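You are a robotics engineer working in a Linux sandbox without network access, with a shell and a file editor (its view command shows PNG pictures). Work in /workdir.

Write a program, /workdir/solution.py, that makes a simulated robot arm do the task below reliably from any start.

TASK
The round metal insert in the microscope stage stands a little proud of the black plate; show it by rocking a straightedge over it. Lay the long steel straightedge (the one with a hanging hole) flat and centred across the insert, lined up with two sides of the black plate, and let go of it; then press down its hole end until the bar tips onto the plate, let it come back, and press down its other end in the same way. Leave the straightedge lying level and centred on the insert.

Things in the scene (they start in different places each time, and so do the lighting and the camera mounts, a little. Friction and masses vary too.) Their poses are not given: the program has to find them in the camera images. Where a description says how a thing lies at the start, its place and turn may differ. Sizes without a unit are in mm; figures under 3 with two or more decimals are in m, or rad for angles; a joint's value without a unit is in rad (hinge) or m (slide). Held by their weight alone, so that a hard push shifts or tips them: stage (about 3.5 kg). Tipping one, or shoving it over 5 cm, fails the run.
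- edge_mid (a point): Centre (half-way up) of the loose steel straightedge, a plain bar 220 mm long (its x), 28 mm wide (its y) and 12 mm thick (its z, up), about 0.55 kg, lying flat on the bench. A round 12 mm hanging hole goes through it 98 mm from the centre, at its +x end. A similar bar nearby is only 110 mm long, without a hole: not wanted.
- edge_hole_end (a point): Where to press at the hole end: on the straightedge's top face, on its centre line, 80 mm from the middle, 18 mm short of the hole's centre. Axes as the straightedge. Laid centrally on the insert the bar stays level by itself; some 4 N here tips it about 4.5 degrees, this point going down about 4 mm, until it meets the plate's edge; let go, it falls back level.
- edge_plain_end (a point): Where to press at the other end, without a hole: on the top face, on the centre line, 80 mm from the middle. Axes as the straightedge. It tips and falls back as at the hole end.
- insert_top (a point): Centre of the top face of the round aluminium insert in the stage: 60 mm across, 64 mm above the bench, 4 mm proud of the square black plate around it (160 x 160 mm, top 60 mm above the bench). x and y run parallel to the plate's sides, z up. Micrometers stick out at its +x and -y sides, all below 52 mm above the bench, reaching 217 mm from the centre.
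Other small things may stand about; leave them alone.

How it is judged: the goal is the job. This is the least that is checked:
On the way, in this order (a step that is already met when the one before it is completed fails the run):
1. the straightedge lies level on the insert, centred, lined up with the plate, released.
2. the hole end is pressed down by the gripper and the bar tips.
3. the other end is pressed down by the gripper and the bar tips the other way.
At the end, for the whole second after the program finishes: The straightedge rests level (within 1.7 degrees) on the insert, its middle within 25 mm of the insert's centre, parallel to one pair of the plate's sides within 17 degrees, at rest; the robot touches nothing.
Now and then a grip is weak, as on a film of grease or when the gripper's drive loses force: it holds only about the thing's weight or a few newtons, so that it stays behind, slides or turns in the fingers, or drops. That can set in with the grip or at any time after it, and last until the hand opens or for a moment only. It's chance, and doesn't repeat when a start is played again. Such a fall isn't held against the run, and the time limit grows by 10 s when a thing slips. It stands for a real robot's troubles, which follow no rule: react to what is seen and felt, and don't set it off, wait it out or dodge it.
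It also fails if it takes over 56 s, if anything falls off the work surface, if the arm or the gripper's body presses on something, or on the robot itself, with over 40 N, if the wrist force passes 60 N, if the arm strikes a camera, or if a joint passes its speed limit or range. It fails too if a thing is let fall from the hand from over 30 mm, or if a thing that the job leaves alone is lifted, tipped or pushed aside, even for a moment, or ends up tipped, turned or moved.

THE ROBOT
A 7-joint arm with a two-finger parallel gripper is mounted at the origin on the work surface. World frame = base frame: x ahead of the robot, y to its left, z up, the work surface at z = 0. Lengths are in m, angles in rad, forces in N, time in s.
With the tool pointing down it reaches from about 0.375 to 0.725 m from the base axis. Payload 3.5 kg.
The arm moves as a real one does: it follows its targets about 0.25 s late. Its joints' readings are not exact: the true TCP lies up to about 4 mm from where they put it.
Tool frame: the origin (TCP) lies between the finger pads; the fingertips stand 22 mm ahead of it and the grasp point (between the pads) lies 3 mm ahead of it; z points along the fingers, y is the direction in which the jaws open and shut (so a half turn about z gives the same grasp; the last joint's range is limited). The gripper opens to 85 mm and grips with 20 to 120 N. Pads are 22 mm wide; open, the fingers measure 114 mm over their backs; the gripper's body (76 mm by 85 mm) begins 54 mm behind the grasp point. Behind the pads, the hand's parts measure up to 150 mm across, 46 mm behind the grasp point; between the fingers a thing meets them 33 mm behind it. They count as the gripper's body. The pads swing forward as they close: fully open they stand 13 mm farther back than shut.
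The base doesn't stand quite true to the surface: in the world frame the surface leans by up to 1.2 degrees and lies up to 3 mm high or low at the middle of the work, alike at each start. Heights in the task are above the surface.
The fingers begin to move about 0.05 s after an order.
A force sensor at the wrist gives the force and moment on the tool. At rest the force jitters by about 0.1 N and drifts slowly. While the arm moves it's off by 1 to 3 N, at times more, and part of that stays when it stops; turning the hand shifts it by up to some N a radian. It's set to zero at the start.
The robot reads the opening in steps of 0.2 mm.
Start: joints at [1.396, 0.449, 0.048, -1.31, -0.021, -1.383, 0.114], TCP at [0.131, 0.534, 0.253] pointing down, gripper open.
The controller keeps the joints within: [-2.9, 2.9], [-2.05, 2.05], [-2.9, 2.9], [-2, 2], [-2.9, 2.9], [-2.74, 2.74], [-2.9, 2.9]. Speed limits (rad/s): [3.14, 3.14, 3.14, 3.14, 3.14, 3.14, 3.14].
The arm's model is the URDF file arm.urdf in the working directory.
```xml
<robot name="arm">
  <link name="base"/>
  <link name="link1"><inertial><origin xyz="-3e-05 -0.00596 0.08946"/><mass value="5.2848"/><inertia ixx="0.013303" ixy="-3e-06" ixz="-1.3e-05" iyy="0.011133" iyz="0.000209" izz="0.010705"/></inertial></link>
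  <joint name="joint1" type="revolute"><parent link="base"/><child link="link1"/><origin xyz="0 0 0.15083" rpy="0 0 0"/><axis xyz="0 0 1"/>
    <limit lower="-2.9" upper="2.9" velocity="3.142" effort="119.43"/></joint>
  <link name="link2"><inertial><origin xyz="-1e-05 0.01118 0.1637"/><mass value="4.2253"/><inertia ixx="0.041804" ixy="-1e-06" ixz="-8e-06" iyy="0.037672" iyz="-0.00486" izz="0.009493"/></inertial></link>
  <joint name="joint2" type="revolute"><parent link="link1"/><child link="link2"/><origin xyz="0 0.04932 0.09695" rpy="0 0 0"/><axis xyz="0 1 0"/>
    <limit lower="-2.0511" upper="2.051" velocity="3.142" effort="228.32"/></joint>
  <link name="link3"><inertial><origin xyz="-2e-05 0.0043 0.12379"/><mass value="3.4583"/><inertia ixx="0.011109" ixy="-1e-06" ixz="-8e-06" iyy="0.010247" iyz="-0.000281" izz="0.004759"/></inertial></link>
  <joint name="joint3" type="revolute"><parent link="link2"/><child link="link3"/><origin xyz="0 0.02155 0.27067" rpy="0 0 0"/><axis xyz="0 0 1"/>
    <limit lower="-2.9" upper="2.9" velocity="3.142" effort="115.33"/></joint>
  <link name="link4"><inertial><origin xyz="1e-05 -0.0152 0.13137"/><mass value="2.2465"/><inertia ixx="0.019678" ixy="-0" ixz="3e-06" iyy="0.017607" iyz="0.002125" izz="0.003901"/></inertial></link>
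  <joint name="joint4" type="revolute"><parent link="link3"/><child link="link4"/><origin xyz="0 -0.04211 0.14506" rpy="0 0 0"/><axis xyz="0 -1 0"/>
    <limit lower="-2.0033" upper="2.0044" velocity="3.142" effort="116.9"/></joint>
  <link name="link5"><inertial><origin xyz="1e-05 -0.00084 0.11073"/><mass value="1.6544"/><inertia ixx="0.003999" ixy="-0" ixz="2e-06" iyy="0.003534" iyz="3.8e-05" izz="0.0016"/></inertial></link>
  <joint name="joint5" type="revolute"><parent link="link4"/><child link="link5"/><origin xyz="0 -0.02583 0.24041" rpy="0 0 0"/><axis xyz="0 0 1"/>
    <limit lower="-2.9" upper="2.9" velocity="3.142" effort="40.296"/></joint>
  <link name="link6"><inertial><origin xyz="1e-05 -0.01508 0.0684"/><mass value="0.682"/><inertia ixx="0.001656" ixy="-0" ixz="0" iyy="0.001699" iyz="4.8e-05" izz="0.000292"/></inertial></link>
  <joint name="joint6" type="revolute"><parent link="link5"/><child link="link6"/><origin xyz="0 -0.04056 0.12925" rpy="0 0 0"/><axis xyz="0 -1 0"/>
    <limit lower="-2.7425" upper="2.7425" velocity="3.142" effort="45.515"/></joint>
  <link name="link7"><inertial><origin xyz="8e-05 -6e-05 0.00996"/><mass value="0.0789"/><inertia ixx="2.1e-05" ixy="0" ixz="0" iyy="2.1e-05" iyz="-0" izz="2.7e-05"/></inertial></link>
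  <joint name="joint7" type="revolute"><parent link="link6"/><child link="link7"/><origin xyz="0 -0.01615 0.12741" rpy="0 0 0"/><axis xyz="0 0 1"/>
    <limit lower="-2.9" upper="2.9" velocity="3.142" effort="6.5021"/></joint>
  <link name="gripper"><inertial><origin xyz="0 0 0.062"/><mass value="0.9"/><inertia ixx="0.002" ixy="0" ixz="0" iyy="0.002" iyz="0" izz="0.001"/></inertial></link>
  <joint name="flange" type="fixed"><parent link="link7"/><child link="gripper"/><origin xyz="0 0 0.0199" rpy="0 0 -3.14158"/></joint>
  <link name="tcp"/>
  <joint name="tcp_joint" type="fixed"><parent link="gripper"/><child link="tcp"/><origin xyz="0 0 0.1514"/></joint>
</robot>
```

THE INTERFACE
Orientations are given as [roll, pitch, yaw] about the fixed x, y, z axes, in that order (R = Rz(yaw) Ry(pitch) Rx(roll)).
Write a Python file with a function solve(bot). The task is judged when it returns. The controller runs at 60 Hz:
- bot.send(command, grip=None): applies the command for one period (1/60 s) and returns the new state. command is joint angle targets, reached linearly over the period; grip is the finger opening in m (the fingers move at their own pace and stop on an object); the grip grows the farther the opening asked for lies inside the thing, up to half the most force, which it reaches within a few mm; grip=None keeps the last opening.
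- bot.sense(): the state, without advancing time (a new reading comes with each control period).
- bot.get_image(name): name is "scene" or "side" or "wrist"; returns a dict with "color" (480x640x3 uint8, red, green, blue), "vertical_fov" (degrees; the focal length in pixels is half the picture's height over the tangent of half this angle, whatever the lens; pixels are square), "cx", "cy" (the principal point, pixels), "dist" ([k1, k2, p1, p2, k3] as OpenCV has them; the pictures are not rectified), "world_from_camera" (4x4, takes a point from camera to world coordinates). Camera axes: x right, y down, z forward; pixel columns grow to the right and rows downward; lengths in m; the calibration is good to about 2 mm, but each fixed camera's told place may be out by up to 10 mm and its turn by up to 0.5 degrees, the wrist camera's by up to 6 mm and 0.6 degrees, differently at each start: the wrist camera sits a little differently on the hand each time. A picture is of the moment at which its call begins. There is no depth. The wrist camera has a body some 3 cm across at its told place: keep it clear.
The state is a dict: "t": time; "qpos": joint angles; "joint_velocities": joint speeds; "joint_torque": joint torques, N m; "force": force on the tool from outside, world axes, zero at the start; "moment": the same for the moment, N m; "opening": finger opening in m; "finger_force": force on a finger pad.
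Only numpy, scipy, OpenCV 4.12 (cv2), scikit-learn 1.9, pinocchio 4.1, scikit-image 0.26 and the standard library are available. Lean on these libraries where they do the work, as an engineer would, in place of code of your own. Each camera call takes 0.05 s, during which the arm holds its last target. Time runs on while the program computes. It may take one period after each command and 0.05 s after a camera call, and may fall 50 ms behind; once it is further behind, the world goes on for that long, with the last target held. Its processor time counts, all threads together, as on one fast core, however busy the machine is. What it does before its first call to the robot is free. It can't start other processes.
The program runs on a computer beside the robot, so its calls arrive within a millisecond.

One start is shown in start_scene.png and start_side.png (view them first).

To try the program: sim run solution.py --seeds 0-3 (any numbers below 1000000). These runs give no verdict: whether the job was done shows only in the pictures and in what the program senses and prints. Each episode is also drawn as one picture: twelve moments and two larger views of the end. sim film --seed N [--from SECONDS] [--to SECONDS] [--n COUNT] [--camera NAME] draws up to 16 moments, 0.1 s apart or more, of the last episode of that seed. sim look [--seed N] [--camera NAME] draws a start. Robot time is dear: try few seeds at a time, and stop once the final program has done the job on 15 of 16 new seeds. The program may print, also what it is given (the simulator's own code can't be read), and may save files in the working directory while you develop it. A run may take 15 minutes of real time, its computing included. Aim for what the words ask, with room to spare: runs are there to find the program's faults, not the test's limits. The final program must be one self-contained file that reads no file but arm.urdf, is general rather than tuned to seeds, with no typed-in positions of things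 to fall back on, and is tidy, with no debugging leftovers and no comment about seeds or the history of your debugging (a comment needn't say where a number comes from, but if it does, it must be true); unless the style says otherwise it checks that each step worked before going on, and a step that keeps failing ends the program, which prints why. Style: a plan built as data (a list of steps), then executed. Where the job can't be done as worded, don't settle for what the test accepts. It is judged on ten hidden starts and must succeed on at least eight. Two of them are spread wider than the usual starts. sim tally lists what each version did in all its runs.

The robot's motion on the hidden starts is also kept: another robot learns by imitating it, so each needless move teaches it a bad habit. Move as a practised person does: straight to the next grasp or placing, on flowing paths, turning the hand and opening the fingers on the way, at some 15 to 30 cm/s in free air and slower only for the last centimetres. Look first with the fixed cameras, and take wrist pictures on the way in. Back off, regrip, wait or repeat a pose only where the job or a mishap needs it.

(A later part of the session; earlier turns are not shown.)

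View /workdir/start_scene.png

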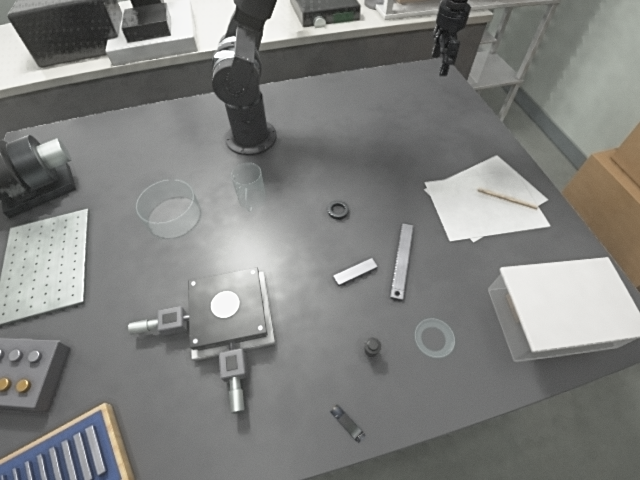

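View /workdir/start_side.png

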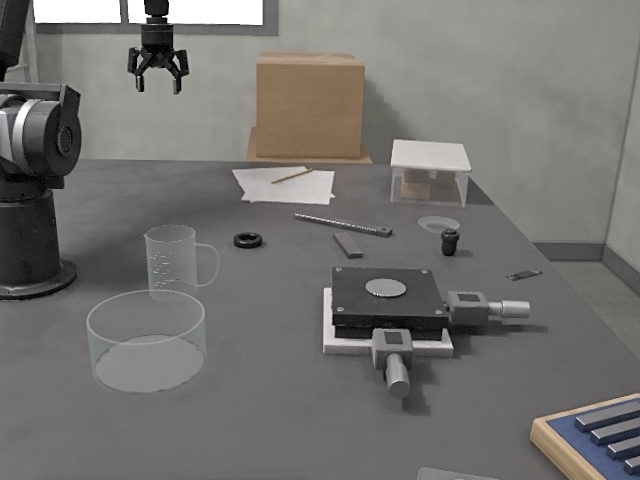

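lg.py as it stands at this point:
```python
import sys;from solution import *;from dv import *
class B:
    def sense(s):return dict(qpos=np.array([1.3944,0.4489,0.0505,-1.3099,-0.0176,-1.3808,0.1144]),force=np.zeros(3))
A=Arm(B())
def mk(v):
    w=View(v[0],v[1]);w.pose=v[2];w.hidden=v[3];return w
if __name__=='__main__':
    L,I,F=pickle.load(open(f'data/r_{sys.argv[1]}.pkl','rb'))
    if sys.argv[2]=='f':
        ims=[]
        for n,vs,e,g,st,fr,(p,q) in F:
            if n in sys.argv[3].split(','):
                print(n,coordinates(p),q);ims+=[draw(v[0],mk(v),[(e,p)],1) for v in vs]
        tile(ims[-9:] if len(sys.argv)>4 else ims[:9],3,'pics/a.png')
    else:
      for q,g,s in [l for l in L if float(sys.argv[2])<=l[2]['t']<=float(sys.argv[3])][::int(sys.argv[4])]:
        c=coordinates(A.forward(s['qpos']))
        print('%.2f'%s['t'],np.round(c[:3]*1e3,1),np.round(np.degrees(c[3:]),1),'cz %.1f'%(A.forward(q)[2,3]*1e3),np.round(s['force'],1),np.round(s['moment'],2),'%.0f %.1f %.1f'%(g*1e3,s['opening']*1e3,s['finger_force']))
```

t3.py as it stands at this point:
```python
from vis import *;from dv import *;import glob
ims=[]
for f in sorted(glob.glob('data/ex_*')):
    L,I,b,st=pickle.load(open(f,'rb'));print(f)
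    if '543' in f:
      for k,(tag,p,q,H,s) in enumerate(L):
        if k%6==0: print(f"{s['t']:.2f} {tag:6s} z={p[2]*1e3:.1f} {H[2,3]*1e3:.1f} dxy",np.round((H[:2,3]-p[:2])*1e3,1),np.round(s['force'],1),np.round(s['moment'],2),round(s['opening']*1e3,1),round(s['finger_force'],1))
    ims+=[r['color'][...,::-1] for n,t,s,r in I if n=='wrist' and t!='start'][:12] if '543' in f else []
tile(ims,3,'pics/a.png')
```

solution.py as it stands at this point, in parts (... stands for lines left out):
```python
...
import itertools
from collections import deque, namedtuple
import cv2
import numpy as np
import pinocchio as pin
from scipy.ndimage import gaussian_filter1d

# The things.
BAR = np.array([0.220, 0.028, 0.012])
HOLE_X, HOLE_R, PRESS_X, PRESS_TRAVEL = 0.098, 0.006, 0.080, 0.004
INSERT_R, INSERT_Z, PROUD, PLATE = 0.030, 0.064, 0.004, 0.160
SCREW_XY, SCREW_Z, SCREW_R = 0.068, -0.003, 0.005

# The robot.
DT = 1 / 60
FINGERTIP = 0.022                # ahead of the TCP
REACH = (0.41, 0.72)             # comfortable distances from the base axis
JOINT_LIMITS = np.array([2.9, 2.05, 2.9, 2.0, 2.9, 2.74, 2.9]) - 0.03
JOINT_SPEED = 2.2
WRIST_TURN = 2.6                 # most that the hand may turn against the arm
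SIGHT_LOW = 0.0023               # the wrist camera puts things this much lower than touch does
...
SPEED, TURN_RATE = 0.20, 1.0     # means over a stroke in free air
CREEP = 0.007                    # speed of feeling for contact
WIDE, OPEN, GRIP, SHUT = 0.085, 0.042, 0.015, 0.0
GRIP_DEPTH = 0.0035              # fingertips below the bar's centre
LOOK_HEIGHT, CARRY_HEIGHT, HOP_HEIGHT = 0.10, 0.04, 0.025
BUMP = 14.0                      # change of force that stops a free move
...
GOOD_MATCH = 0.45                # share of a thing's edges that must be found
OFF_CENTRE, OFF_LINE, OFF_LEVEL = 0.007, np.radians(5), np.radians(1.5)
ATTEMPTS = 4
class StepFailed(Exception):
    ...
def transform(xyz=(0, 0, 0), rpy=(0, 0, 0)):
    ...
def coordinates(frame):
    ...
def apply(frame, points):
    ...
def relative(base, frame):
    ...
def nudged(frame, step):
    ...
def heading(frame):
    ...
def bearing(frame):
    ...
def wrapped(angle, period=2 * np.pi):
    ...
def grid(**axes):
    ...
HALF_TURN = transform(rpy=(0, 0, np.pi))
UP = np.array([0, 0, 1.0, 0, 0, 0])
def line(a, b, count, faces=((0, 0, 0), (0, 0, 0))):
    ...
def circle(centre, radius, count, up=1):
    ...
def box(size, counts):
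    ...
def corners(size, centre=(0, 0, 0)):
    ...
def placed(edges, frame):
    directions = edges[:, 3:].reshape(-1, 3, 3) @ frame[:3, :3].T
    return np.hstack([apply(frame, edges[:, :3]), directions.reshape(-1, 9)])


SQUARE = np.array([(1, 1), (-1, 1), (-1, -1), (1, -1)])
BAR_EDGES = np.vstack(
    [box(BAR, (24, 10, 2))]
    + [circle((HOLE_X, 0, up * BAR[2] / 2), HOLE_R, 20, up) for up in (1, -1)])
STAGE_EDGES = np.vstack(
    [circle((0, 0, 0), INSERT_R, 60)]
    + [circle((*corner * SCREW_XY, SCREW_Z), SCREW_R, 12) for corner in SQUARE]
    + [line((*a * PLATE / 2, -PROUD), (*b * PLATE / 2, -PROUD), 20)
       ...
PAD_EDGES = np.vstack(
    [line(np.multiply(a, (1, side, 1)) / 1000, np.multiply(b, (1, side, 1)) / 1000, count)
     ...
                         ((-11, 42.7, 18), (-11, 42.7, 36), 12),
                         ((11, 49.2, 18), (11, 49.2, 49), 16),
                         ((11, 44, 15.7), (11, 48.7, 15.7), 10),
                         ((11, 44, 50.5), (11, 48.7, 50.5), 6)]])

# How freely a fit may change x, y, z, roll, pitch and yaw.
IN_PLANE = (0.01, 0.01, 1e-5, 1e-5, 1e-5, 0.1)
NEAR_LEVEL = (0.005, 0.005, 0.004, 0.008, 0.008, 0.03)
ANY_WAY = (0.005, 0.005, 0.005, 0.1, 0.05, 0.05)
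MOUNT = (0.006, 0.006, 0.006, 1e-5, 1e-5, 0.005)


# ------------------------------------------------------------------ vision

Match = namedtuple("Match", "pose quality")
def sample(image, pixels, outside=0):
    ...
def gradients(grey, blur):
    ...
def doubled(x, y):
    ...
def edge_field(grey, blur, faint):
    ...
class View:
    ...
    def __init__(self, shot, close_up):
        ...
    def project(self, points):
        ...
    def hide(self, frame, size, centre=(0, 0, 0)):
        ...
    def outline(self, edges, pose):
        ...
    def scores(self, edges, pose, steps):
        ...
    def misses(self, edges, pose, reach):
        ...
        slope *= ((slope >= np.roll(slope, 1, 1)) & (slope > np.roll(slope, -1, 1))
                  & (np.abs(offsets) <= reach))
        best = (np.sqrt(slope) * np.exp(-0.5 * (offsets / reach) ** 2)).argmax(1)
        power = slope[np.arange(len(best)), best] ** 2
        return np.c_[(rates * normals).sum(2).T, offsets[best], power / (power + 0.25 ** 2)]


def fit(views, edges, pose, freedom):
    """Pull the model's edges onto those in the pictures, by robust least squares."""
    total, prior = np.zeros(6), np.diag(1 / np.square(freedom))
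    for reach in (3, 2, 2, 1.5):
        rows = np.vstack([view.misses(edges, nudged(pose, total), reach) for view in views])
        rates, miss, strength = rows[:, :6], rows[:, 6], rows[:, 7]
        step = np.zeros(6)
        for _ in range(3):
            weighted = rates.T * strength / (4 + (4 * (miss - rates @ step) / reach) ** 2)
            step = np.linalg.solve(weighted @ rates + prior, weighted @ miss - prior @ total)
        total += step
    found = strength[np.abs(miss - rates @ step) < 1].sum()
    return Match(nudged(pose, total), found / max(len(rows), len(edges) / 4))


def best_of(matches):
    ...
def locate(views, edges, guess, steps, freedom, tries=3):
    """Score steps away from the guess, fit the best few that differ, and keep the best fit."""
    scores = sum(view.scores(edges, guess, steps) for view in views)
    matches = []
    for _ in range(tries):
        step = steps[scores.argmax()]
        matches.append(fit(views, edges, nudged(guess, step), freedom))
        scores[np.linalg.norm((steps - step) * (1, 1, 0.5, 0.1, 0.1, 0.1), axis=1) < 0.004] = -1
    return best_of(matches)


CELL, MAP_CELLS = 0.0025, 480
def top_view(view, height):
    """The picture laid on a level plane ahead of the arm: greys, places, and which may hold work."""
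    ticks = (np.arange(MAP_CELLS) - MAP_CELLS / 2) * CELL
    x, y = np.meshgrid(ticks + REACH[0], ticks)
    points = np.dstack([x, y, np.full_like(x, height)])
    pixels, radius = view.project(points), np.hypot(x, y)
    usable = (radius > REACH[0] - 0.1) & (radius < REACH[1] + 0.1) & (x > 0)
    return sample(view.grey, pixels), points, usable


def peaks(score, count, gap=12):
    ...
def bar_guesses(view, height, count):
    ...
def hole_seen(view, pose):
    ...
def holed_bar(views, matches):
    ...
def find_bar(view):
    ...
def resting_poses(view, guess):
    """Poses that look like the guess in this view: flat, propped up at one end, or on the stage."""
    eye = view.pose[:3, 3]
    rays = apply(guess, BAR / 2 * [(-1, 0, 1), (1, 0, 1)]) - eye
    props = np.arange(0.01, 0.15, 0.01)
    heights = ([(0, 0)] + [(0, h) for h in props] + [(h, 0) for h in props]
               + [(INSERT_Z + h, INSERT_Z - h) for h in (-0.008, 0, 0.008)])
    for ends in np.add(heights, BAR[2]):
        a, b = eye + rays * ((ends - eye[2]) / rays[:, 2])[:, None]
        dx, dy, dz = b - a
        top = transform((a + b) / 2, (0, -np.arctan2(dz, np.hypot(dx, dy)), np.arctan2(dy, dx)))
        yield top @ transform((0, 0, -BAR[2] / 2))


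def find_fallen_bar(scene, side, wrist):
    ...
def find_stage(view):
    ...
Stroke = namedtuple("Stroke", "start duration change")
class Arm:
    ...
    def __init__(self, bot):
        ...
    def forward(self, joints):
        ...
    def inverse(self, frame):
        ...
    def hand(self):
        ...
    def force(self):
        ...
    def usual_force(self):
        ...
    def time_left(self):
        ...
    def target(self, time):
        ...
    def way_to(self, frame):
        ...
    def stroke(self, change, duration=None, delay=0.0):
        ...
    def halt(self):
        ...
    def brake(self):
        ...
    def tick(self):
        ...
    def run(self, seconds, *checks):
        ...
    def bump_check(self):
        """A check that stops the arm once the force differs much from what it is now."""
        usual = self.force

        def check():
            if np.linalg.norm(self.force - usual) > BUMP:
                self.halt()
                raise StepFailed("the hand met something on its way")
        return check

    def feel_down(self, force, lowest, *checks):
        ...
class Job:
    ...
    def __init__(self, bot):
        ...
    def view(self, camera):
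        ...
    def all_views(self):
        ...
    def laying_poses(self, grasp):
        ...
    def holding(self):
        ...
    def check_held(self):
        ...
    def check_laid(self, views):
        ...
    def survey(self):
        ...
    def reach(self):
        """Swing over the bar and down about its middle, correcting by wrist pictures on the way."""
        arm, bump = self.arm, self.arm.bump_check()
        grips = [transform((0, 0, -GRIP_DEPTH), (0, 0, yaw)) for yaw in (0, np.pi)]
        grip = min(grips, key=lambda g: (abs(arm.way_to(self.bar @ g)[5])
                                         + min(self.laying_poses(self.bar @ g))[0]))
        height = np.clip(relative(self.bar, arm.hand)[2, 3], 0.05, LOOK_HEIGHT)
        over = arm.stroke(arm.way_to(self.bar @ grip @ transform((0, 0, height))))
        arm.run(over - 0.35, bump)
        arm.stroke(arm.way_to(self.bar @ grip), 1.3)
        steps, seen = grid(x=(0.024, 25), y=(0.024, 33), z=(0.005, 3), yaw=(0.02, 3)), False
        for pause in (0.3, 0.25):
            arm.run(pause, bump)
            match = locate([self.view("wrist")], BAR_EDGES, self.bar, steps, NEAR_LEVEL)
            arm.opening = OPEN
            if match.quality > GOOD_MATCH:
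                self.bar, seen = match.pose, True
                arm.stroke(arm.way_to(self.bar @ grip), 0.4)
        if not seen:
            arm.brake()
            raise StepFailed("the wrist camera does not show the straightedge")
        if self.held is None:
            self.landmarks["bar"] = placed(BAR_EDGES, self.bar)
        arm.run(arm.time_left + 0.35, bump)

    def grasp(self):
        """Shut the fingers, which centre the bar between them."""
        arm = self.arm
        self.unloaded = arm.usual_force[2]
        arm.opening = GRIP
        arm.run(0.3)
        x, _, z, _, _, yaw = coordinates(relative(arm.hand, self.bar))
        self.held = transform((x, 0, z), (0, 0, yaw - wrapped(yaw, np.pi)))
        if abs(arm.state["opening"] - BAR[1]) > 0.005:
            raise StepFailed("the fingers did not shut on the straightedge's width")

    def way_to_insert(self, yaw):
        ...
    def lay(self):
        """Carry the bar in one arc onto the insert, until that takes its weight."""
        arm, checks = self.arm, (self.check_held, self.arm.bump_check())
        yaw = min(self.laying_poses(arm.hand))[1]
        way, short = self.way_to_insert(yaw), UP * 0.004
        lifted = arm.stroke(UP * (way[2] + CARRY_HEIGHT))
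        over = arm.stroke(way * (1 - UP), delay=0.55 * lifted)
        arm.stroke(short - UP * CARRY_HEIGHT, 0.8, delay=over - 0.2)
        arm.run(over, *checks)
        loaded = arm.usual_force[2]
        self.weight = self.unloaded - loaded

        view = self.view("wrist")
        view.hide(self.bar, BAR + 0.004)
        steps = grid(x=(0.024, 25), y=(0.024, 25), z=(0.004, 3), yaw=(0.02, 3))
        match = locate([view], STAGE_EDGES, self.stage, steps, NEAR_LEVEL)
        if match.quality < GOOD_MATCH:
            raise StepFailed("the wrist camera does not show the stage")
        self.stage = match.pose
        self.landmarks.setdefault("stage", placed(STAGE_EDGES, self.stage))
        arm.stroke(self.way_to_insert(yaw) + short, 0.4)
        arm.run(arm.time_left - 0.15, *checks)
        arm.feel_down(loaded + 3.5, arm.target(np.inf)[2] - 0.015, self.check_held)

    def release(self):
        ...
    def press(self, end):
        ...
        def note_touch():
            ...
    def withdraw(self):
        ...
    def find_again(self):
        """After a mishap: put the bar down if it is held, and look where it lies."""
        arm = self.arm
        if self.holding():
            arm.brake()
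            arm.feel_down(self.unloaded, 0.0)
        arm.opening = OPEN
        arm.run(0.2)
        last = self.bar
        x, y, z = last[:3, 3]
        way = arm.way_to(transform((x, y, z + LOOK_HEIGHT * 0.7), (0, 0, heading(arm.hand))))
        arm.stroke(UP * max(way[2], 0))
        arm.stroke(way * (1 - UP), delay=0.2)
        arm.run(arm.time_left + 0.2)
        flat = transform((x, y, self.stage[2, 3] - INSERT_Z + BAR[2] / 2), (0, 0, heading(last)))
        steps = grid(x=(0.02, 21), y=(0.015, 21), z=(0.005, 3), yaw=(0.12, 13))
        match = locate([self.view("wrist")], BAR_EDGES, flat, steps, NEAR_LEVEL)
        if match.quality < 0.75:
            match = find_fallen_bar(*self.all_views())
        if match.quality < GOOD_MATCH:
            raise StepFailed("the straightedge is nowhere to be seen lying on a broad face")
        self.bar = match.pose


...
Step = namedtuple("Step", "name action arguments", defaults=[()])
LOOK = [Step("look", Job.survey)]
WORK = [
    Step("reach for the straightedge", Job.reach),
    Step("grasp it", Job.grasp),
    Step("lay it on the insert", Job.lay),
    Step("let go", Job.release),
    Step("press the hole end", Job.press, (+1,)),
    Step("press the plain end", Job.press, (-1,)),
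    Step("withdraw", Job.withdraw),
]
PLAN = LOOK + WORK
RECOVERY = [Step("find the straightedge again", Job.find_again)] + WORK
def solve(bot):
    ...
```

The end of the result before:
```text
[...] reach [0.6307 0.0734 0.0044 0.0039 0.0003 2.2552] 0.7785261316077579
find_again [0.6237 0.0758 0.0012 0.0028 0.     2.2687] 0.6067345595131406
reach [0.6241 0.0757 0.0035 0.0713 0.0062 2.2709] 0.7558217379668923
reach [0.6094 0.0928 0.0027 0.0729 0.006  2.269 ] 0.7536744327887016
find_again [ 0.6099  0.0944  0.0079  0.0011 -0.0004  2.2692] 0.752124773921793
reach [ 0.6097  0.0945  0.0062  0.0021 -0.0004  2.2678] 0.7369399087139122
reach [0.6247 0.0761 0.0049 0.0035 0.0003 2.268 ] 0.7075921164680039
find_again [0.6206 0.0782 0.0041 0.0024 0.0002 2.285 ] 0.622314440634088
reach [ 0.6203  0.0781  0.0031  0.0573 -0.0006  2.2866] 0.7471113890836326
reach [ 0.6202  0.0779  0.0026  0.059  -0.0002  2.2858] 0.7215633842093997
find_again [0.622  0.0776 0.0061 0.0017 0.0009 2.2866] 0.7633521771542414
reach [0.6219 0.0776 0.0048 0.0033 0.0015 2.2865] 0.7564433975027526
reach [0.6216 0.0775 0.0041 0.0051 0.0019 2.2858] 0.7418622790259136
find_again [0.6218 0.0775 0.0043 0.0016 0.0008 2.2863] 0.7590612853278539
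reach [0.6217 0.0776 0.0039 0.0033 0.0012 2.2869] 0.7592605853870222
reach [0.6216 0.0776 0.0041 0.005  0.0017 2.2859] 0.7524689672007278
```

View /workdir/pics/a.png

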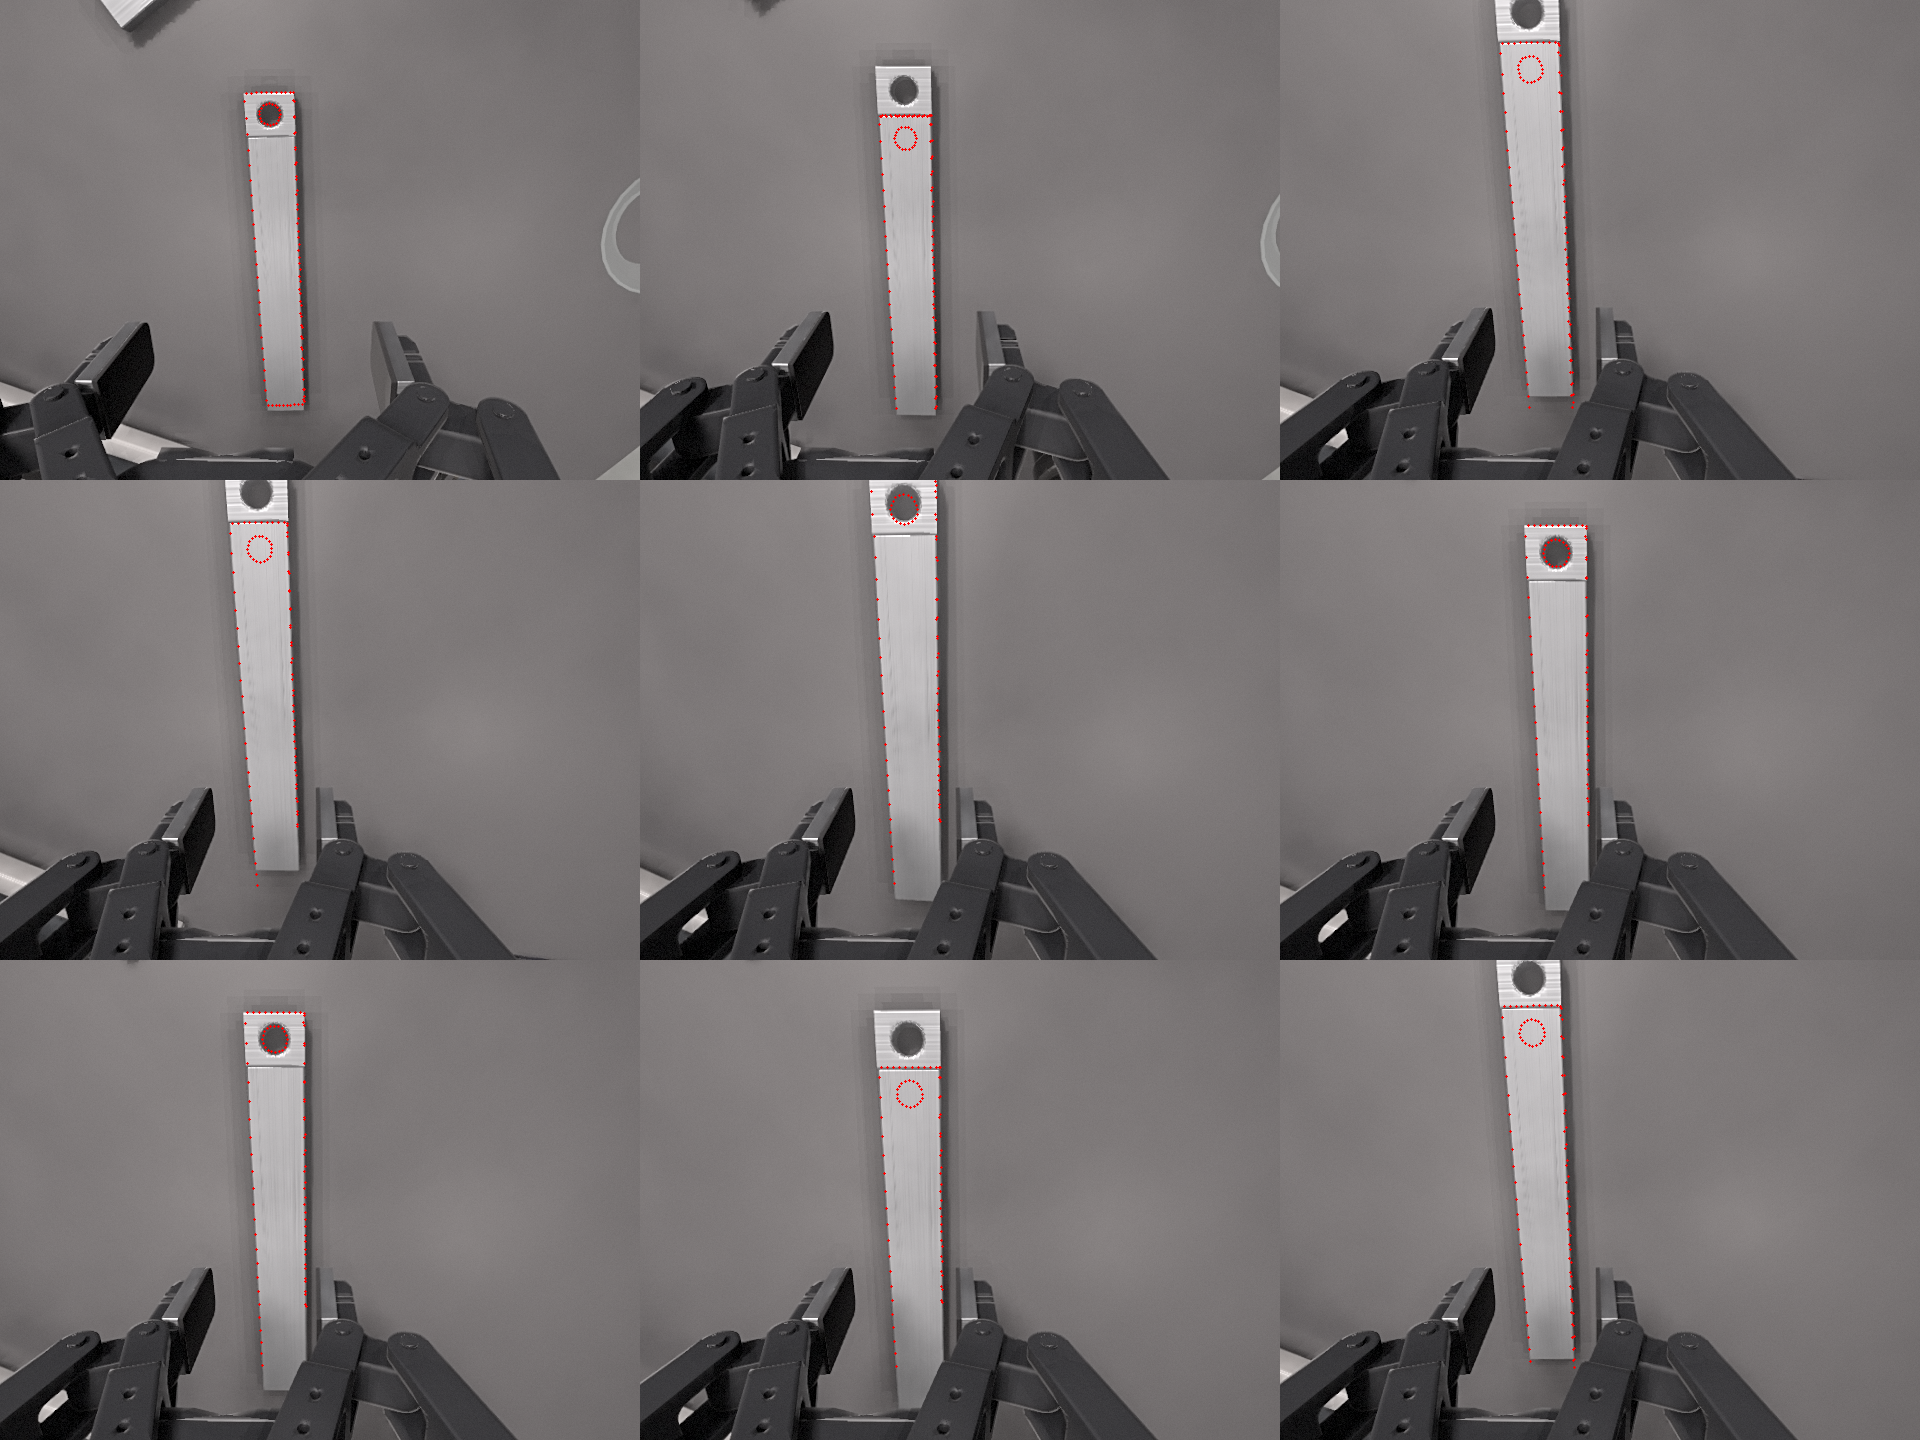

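```bash
cd /workdir; cat > t5.py <<'E'
from lg import *;import glob,time,solution as S
src=open('solution.py').read()
import inspect
fs=inspect.getsource(S.fit)
D=[]
for f in sorted(glob.glob('data/r_*')):
    L,I,F=pickle.load(open(f,'rb'));R=[x for x in F if x[0]=='reach']
    D.append([(mk(x[1][0]),R[0][3]) for x in R[:6]])
for hr,seam,re in [(.006,0,'(3, 2, 2, 1.5)'),(.006,8,'(3, 2, 2, 1.5)'),(.006,8,'(6, 4, 2, 1.5)'),(.0065,8,'(6, 4, 2, 1.5)'),(.007,8,'(6, 4, 2, 1.5)')]:
    exec(fs.replace('(3, 2, 2, 1.5)',re),S.__dict__)
    E=np.vstack([box(BAR,(24,10,2))]+[circle((HOLE_X,0,u*.006),hr,20,u) for u in(1,-1)]+[line((.086,-.014,.006),(.086,.014,.006),seam)])
    print(hr,seam,re)
    for d in D:
        r=[locate([v],E,g,grid(x=(.024,25),y=(.024,25),z=(.008,5),yaw=(.015,3)),NEAR_LEVEL) for v,g in d]
        print('  ',' | '.join('%.1f %.1f %.1f %.2f'%(*(relative(d[0][1],m.pose)[:2,3]*1e3),m.pose[2,3]*1e3,m.quality) for m in r))
ims=[]
for d in D:
  for v,g in d[:2]:
    m=locate([v],E,g,grid(x=(.024,25),y=(.024,25),z=(.008,5),yaw=(.015,3)),NEAR_LEVEL)
    x,y=np.meshgrid(np.arange(-.12,.12,.000125),np.arange(-.02,.02,.000125)[::1])
    im=(sample(v.grey,v.project(apply(m.pose,np.dstack([x,y,x*0+.006]))))**2-20).clip(0,255).astype('u1');im=cv2.cvtColor(im,8)
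    for p in E[E[:,2]>.0059]:cv2.circle(im,(int((p[0]+.12)*8000),int((p[1]+.02)*8000)),2,(0,0,255),-1)
    ims.append(np.hstack([im[:,:300],im[:,-450:]]))
tile(ims,2,'pics/a.png')
E
OMP_NUM_THREADS=1 python3 t5.py
```

View /workdir/pics/a.png

```text
0.006 0 (3, 2, 2, 1.5)
   -1.0 6.6 3.2 0.71 | -6.8 6.5 4.5 0.70 | 4.0 10.6 2.1 0.60 | -18.9 10.2 3.8 0.55 | 4.0 9.6 5.2 0.75 | 4.0 9.8 5.2 0.70
   -9.5 8.9 10.9 0.88 | -9.0 8.6 10.8 0.91 | -9.3 8.1 6.9 0.85 | -9.2 8.1 7.8 0.98 | -8.9 9.6 10.0 0.88 | -9.1 9.6 8.7 0.98
   6.1 -2.3 11.4 0.82 | 6.0 -2.5 10.9 0.82 | 5.1 -4.8 10.9 0.85 | 4.5 -4.9 7.9 0.96 | 4.3 -9.1 6.1 0.83 | 4.2 -8.9 5.8 0.94
   -12.0 3.9 10.2 0.85 | -12.0 3.9 10.3 0.87 | -13.1 2.3 5.3 0.79 | -13.1 2.5 5.2 0.92 | -10.8 0.2 9.6 0.93 | -11.1 0.2 8.5 0.96
0.006 8 (3, 2, 2, 1.5)
   -2.4 6.6 3.4 0.75 | -1.6 6.2 8.0 0.73 | 3.9 10.2 4.0 0.58 | 3.7 10.0 5.4 0.52 | 4.3 9.9 2.6 0.75 | 4.1 9.8 5.0 0.72
   -9.4 8.9 11.2 0.90 | -8.9 8.6 11.1 0.87 | -8.8 8.3 10.5 0.90 | -9.3 8.1 7.8 0.89 | -8.9 9.6 10.0 0.87 | -8.7 9.7 11.2 0.92
   6.2 -2.3 12.2 0.81 | 6.1 -2.5 11.1 0.80 | 5.1 -4.8 10.8 0.85 | 4.5 -4.9 7.9 0.87 | 13.2 -9.7 1.8 0.83 | 4.6 -8.7 7.9 0.90
   -12.1 3.9 9.9 0.86 | -12.0 3.9 10.1 0.87 | -12.4 2.5 9.8 0.85 | -13.0 2.5 5.7 0.85 | -10.8 0.2 9.8 0.93 | -10.8 0.3 10.2 0.98
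0.006 8 (6, 4, 2, 1.5)
   -1.7 6.2 8.2 0.74 | -1.6 6.2 8.2 0.72 | 3.9 10.3 4.0 0.59 | 4.7 11.8 -1.9 0.51 | 4.3 9.9 2.7 0.75 | 3.1 10.0 3.4 0.73
   -9.4 8.9 11.2 0.90 | -8.9 8.6 11.1 0.85 | -8.8 8.3 10.6 0.90 | -9.0 8.2 9.7 0.92 | -8.8 9.6 10.4 0.85 | -8.7 9.7 11.2 0.92
   6.2 -2.3 12.2 0.81 | 6.1 -2.5 10.9 0.83 | 5.1 -4.8 10.9 0.85 | 4.5 -4.9 7.9 0.87 | 11.8 -9.5 3.4 0.84 | 4.5 -8.7 7.8 0.94
   -12.1 3.9 9.9 0.86 | -12.0 3.9 10.1 0.87 | -12.4 2.5 9.7 0.86 | -13.1 2.5 5.2 0.85 | -10.8 0.2 9.9 0.93 | -10.8 0.3 10.1 0.96
0.0065 8 (6, 4, 2, 1.5)
   -1.6 6.2 8.6 0.76 | -1.5 6.2 8.4 0.72 | 4.6 10.9 0.4 0.68 | 3.3 9.2 9.4 0.67 | 4.2 9.8 3.0 0.78 | 4.1 10.0 3.3 0.77
   -9.4 8.8 11.1 0.96 | -8.9 8.6 11.0 0.94 | -8.8 8.3 10.8 0.93 | -9.0 8.3 9.7 0.91 | -8.8 9.6 10.9 0.90 | -8.7 9.7 11.2 0.92
   6.1 -2.3 12.3 0.89 | 6.2 -2.5 12.1 0.80 | 5.2 -4.8 11.2 0.83 | 4.4 -5.0 7.3 0.87 | 11.9 -9.5 3.4 0.84 | 4.5 -8.7 7.8 0.94
   -12.0 3.9 10.2 0.92 | -12.0 3.9 10.3 0.96 | -12.4 2.5 10.1 0.91 | -13.0 2.5 5.4 0.86 | -10.7 0.2 10.1 0.97 | -10.8 0.3 10.1 0.96
0.007 8 (6, 4, 2, 1.5)
   -1.2 6.3 6.8 0.84 | -0.7 6.6 3.8 0.80 | 5.7 10.8 0.7 0.73 | 3.8 9.2 9.5 0.66 | 3.9 9.5 6.1 0.89 | 3.9 9.7 5.9 0.87
   -9.4 8.9 11.2 0.95 | -8.9 8.6 11.1 0.94 | -8.8 8.3 10.9 0.96 | -9.0 8.2 9.7 0.91 | -8.7 9.6 11.2 0.92 | -8.7 9.7 11.2 0.92
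   6.2 -2.3 12.2 0.90 | 12.2 -2.8 5.3 0.80 | 5.4 -4.8 12.3 0.82 | 4.5 -5.0 7.6 0.87 | 14.2 -9.6 2.2 0.83 | 4.5 -8.7 7.8 0.94
   -12.0 3.9 10.3 0.97 | -12.0 3.9 10.3 0.96 | -12.4 2.5 10.1 0.93 | -13.0 2.6 5.8 0.88 | -10.7 0.2 10.2 0.94 | -10.8 0.3 10.1 0.96
```

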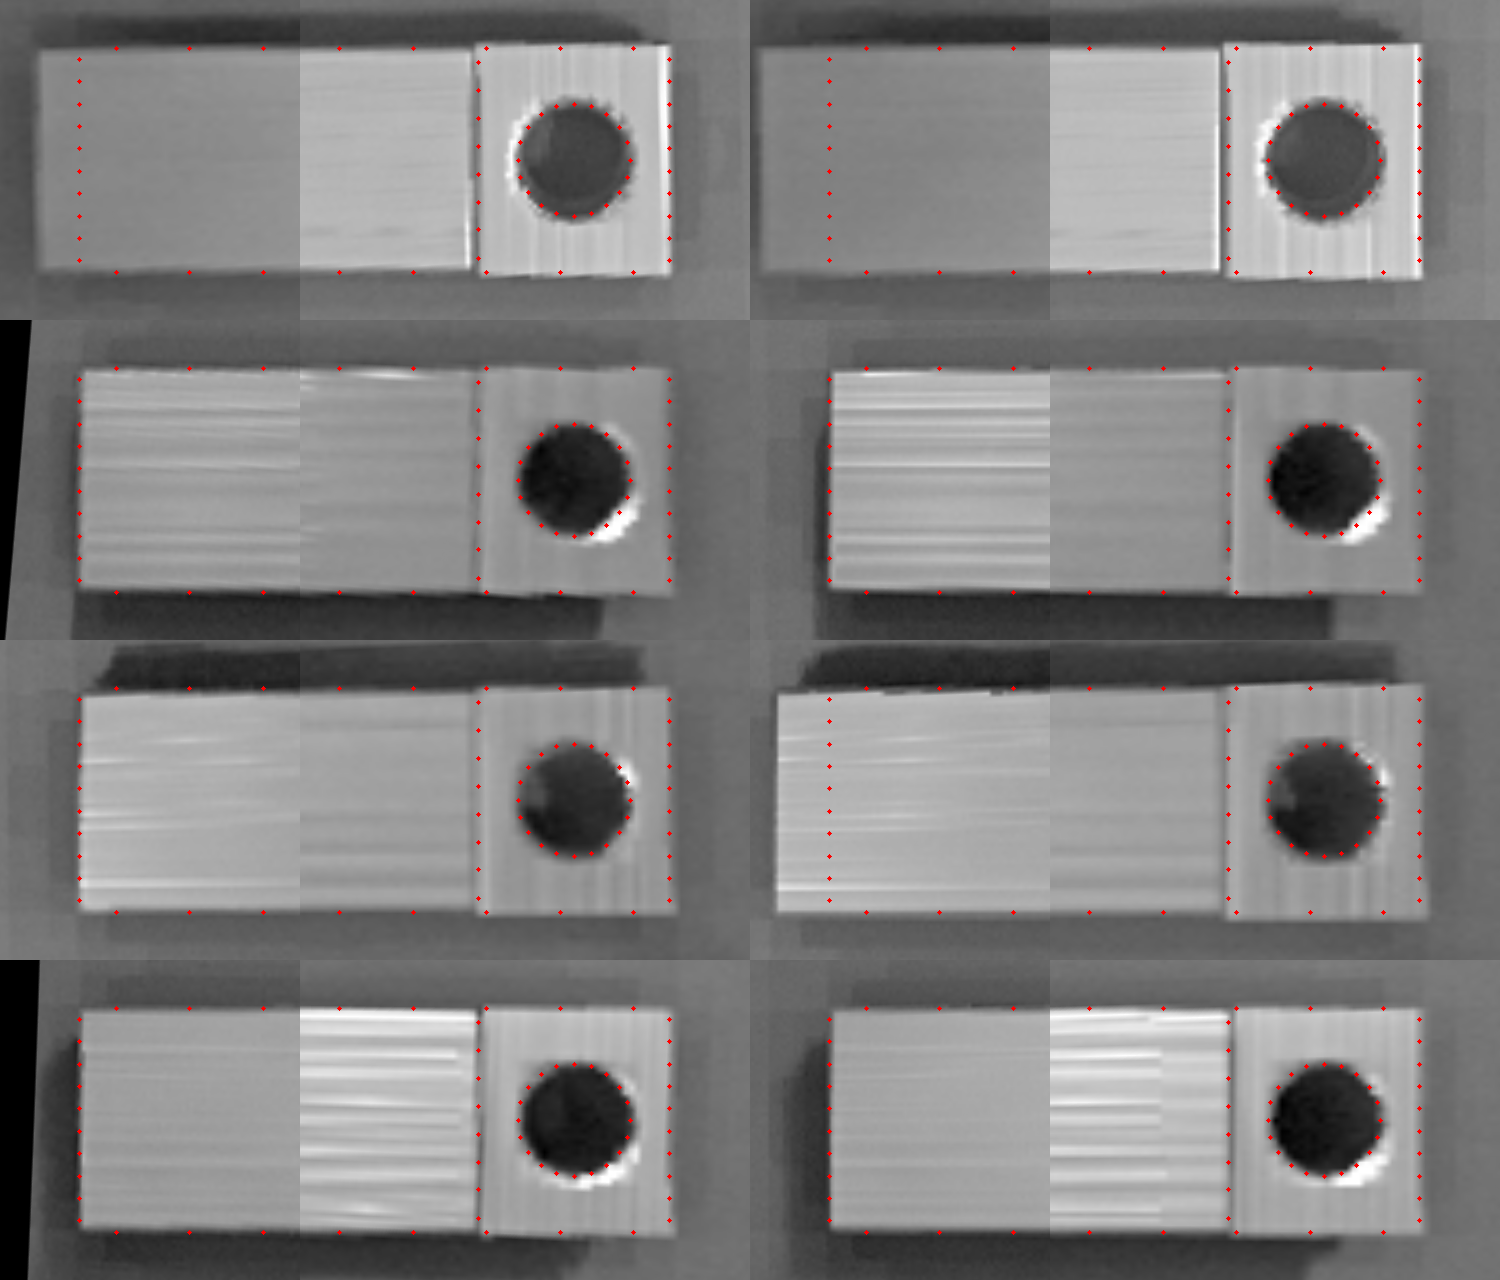

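```bash
cd /workdir; cat > ed.py <<'E'
def ed(*pairs,f='solution.py'):
    s=open(f).read()
    for a,b in pairs:
        assert s.count(a)==1,(s.count(a),a)
        s=s.replace(a,b)
    open(f,'w').write(s)
E
cat > e1.py <<'E'
from ed import ed
ed(("SCREW_XY, SCREW_Z, SCREW_R = 0.068, -0.003, 0.005\n",
"""SCREW_XY, SCREW_Z, SCREW_R = 0.068, -0.003, 0.005     # the plate's corner screws
BEVEL, SEAM_X = 0.0003, 0.086    # the bar's long edges, and the line across it near the hole
BENCH_Z = 0.0045                 # where the joint readings put the bench, measured by touch
"""),
("HOLE_X, HOLE_R, PRESS_X, PRESS_TRAVEL = 0.098, 0.006,","HOLE_X, HOLE_RIM, PRESS_X, PRESS_TRAVEL = 0.098, 0.007,"),
("[box(BAR, (24, 10, 2))]","[box(BAR - (0, 2 * BEVEL, 0), (24, 12, 2)),\n     line((SEAM_X, -BAR[1] / 2, BAR[2] / 2), (SEAM_X, BAR[1] / 2, BAR[2] / 2), 5)]"),
("HOLE_R, 20","HOLE_RIM, 20"),
("NEAR_LEVEL = (0.005, 0.005, 0.004, 0.008, 0.008, 0.03)","NEAR_LEVEL = (0.015, 0.015, 0.0012, 0.008, 0.008, 0.05)"),
("def fit(views, edges, pose, freedom):","def fit(views, edges, pose, start, freedom):"),
("by robust least squares.","by robust least squares from a step."),
("total, prior = np.zeros(6),","total, prior = start.astype(float),"),
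("(3, 2, 2, 1.5)","(4, 3, 2, 1.5)"),
("fit(views, edges, nudged(guess, step), freedom)","fit(views, edges, guess, step, freedom)"),
("np.full_like(x, height)","np.full_like(x, BENCH_Z + height)"),
("np.add(heights, BAR[2])","np.add(heights, BENCH_Z + BAR[2])"),
("self.stage[2, 3] - INSERT_Z + BAR[2] / 2","BENCH_Z + BAR[2] / 2"),
("from what it is now.\"\"\"\n        usual = self.force","from what it has lately been.\"\"\"\n        usual = self.usual_force"),
("""        steps, seen = grid(x=(0.024, 25), y=(0.024, 33), z=(0.005, 3), yaw=(0.02, 3)), False
""","""        guess, views, seen = self.bar, [], False
        steps = grid(x=(0.026, 35), y=(0.026, 35), yaw=(0.015, 3))
"""),
("""            match = locate([self.view("wrist")], BAR_EDGES, self.bar, steps, NEAR_LEVEL)
            arm.opening""","""            views.append(self.view("wrist"))
            match = locate(views, BAR_EDGES, guess, steps, NEAR_LEVEL)
            arm.opening"""),
("""        arm.opening = GRIP
        arm.run(0.3)
""","""        if arm.force[2] > self.unloaded + 3:         # the fingertips stand on what is under the bar
            arm.halt()
            arm.run(arm.stroke(UP * 0.003, 0.1) + 0.25)
        arm.opening = GRIP
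        arm.run(0.25)
"""),
("grid(x=(0.024, 25), y=(0.024, 25), z=(0.004, 3), yaw=(0.02, 3))","grid(x=(0.026, 31), y=(0.026, 31), yaw=(0.018, 3))"),
("y=(0.015, 21), z=(0.005, 3), yaw","y=(0.015, 21), yaw"),
)
E
python3 e1.py; cat > t5.py <<'E'
from lg import *;import glob,time
for f in sorted(glob.glob('data/r_*')):
    L,I,F=pickle.load(open(f,'rb'));R=[x for x in F if x[0]=='reach'];g=R[0][3].copy();g[2,3]=.0105
    V=[mk(x[1][0]) for x in R[:6]]
    r=[locate(v,BAR_EDGES,g,grid(x=(0.026, 35), y=(0.026, 35), yaw=(0.015, 3)),NEAR_LEVEL) for v in (V[:1],V[1:2],V[:2],V[2:4],V[4:6])]
    print('  ',' | '.join('%.1f %.1f %.1f %.2f'%(*(relative(g,m.pose)[:2,3]*1e3),m.pose[2,3]*1e3,m.quality) for m in r))
E
python3 t5.py && mkdir -p old && mv data/r_* old/ && cat solution.py tail.py > dev.py && sim run dev.py --seeds 0-3
```

```text
   -1.4 5.9 10.4 0.88 | -1.4 5.8 10.4 0.81 | -1.3 5.9 10.2 0.83 | 3.2 8.9 11.4 0.67 | 3.3 9.2 10.3 0.89
   -9.4 8.8 11.2 0.96 | -9.0 8.6 11.1 0.93 | -9.2 8.7 11.3 0.91 | -8.8 8.4 11.3 0.96 | -8.7 9.8 11.3 0.97
   6.2 -2.4 11.6 0.92 | 6.2 -2.3 11.5 0.92 | 6.2 -2.3 11.7 0.93 | 5.2 -4.6 11.6 0.95 | 5.0 -8.5 10.8 0.90
   -11.9 3.9 10.6 0.95 | -11.9 3.9 10.6 0.96 | -11.9 3.9 10.6 0.94 | -12.3 2.8 10.6 0.96 | -10.7 0.3 10.7 0.94
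seed 0: ran (49.23 s, 5.27 s of it while the program computed)
  peaks (forces smoothed over 0.04 s; joint_speed as a share of its limit): {'wrist_N': 19.68, 'joint_speed': 0.2}
  printed:
    0.4 look: done
    4.8 reach for the straightedge: done
    5.0 grasp it: done
    9.1 lay it on the insert: done
    9.8 let go: the straightedge lies 0.7 mm off centre, 0.1 deg out of line and 0.4 deg out of level
    12.5 press the hole end: went down 3.7 mm and stopped on the plate at 16 N
    12.5 press the plain end failed: the hand met something on its way
    15.2 find the straightedge again: done
    16.9 reach for the straightedge: done
    17.2 grasp it: done
    19.3 lay it on the insert: done
    20.0 let go: the straightedge lies 0.6 mm off centre, 0.1 deg out of line and 0.5 deg out of level
    22.7 press the hole end: went down 3.8 mm and stopped on the plate at 16 N
    22.7 press the plain end failed: the hand met something on its way
    25.3 find the straightedge again: done
    27.1 reach for the straightedge: done
    27.3 grasp it: done
    29.4 lay it on the insert: done
    30.1 let go: the straightedge lies 0.5 mm off centre, 0.1 deg out of line and 0.6 deg out of level
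    32.8 press the hole end: went down 3.8 mm and stopped on the plate at 16 N
    32.9 press the plain end failed: the hand met something on its way
    35.5 find the straightedge again: done
    37.3 reach for the straightedge: done
    37.5 grasp it: done
    38.0 lay it on the insert failed: the straightedge is not in the fingers
    40.4 find the straightedge again: done
    42.1 reach for the straightedge: done
    42.4 grasp it: done
    44.4 lay it on the insert: done
    45.1 let go: the straightedge lies 0.7 mm off centre, 0.1 deg out of line and 0.8 deg out of level
    47.9 press the hole end: went down 3.8 mm and stopped on the plate at 16 N
    47.9 press the plain end failed: the hand met something on its way
    47.9 Giving up: 'press the plain end' failed 4 times.
    data/r_542521.pkl survey=0.70 reach=0.96 reach=0.93 lay=0.90 check_l=0.88 find_ag=0.58 all_vie=0.84 all_vie=0.77 reach=0.86 reach=0.87 lay=0.88 check_l=0.89 find_ag=0.58 all_vie=0.84 all_vie=0.77 reach=0.83 reach=0.86 lay=0.86 check_l=0.89 find_ag=0.58 all_vie=0.84 all_vie=0.77 reach=0.86 reach=0.85 find_ag=0.57 all_vie=0.84 all_vie=0.77 reach=0.93 reach=0.91 lay=0.89 check_l=0.85
seed 1: ran (31.57 s, 5.27 s of it while the program computed)
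  peaks (forces smoothed over 0.04 s; joint_speed as a share of its limit): {'wrist_N': 14.19, 'joint_speed': 0.33}
  printed:
    0.4 look: done
    5.2 reach for the straightedge: done
    5.4 grasp it: done
    8.5 lay it on the insert: done
    9.2 let go: the straightedge lies 0.5 mm off centre, 0.2 deg out of line and 0.0 deg out of level
    12.0 press the hole end: went down 3.7 mm and stopped on the plate at 13 N
    12.1 press the plain end failed: the hand met something on its way
    14.8 find the straightedge again: done
    16.6 reach for the straightedge: done
    16.8 grasp it: done
    16.8 lay it on the insert failed: the hand met something on its way
    19.1 find the straightedge again: done
    20.9 reach for the straightedge: done
    21.1 grasp it: done
    21.2 lay it on the insert failed: the hand met something on its way
    23.6 find the straightedge again: done
    25.4 reach for the straightedge: done
    25.6 grasp it: done
    25.6 lay it on the insert failed: the hand met something on its way
    28.2 find the straightedge again: done
    29.9 reach for the straightedge: done
    30.2 grasp it: done
    30.2 lay it on the insert failed: the hand met something on its way
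    30.2 Giving up: 'lay it on the insert' failed 4 times.
    data/r_034334.pkl survey=0.81 reach=0.96 reach=0.91 lay=0.79 check_l=0.72 find_ag=0.51 all_vie=0.85 all_vie=0.80 reach=0.90 reach=0.87 find_ag=0.53 all_vie=0.85 all_vie=0.80 reach=0.87 reach=0.86 find_ag=0.50 all_vie=0.85 all_vie=0.80 reach=0.87 reach=0.86 find_ag=0.53 all_vie=0.85 all_vie=0.80 reach=0.88 reach=0.86
seed 2: ran (47.5 s, 4.12 s of it while the program computed)
  peaks (forces smoothed over 0.04 s; joint_speed as a share of its limit): {'wrist_N': 18.67, 'joint_speed': 0.21}
  printed:
    0.4 look: done
    4.2 reach for the straightedge: done
    4.4 grasp it: done
    4.5 lay it on the insert failed: the hand met something on its way
    5.6 find the straightedge again: done
    7.3 reach for the straightedge: done
    7.6 grasp it: done
    11.8 lay it on the insert: done
    12.5 let go: the straightedge lies 1.0 mm off centre, 0.1 deg out of line and 0.1 deg out of level
    15.4 press the hole end: went down 3.8 mm and stopped on the plate at 16 N
    15.4 press the plain end failed: the hand met something on its way
    18.1 find the straightedge again: done
    19.8 reach for the straightedge: done
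    20.1 grasp it: done
    22.1 lay it on the insert: done
    22.8 let go: the straightedge lies 0.5 mm off centre, 0.2 deg out of line and 0.1 deg out of level
    25.6 press the hole end: went down 3.8 mm and stopped on the plate at 15 N
    25.6 press the plain end failed: the hand met something on its way
    28.4 find the straightedge again: done
    30.1 reach for the straightedge: done
    30.4 grasp it: done
    32.3 lay it on the insert: done
    33.0 let go: the straightedge lies 0.5 mm off centre, 0.2 deg out of line and 0.5 deg out of level
    35.9 press the hole end: went down 3.8 mm and stopped on the plate at 15 N
    35.9 press the plain end failed: the hand met something on its way
    38.6 find the straightedge again: done
    40.4 reach for the straightedge: done
    40.6 grasp it: done
    42.5 lay it on the insert: done
    43.2 let go: the straightedge lies 0.5 mm off centre, 0.1 deg out of line and 0.6 deg out of level
    46.1 press the hole end: went down 3.8 mm and stopped on the plate at 15 N
    46.1 press the plain end failed: the hand met something on its way
    46.1 Giving up: 'press the plain end' failed 4 times.
    data/r_362067.pkl survey=0.74 reach=0.94 reach=0.93 find_ag=0.91 reach=0.95 reach=0.96 lay=0.76 check_l=0.85 find_ag=0.52 all_vie=0.91 all_vie=0.74 reach=0.88 reach=0.91 lay=0.75 check_l=0.67 find_ag=0.53 all_vie=0.91 all_vie=0.74 reach=0.81 reach=0.86 lay=0.73 check_l=0.83 find_ag=0.56 all_vie=0.91 all_vie=0.74 reach=0.90 reach=0.82 lay=0.76 check_l=0.85
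seed 3: ran (17.15 s, 0.27 s of it while the program computed)
  peaks (forces smoothed over 0.04 s; joint_speed as a share of its limit): {'wrist_N': 11.61, 'joint_speed': 0.26}
  printed:
    0.4 look: done
    5.2 reach for the straightedge: done
    5.4 grasp it: done
    8.8 lay it on the insert: done
    9.5 let go: the straightedge lies 1.5 mm off centre, 0.4 deg out of line and 0.2 deg out of level
    12.2 press the hole end: went down 3.6 mm and stopped on the plate at 11 N
    15.1 press the plain end: went down 3.7 mm and stopped on the plate at 11 N
    15.8 withdraw: the straightedge lies 3.5 mm off centre, 0.2 deg out of line and 0.4 deg out of level
    data/r_413169.pkl survey=0.73 reach=0.89 reach=0.91 lay=0.85 check_l=0.84 all_vie=0.86 all_vie=0.76 check_l=0.82
seed 0 drawn, picture: /workdir/pics/film_23_0.png
seed 1 drawn, picture: /workdir/pics/film_23_1.png
seed 2 drawn, picture: /workdir/pics/film_23_2.png
seed 3 drawn, picture: /workdir/pics/film_23_3.png
4 run
```

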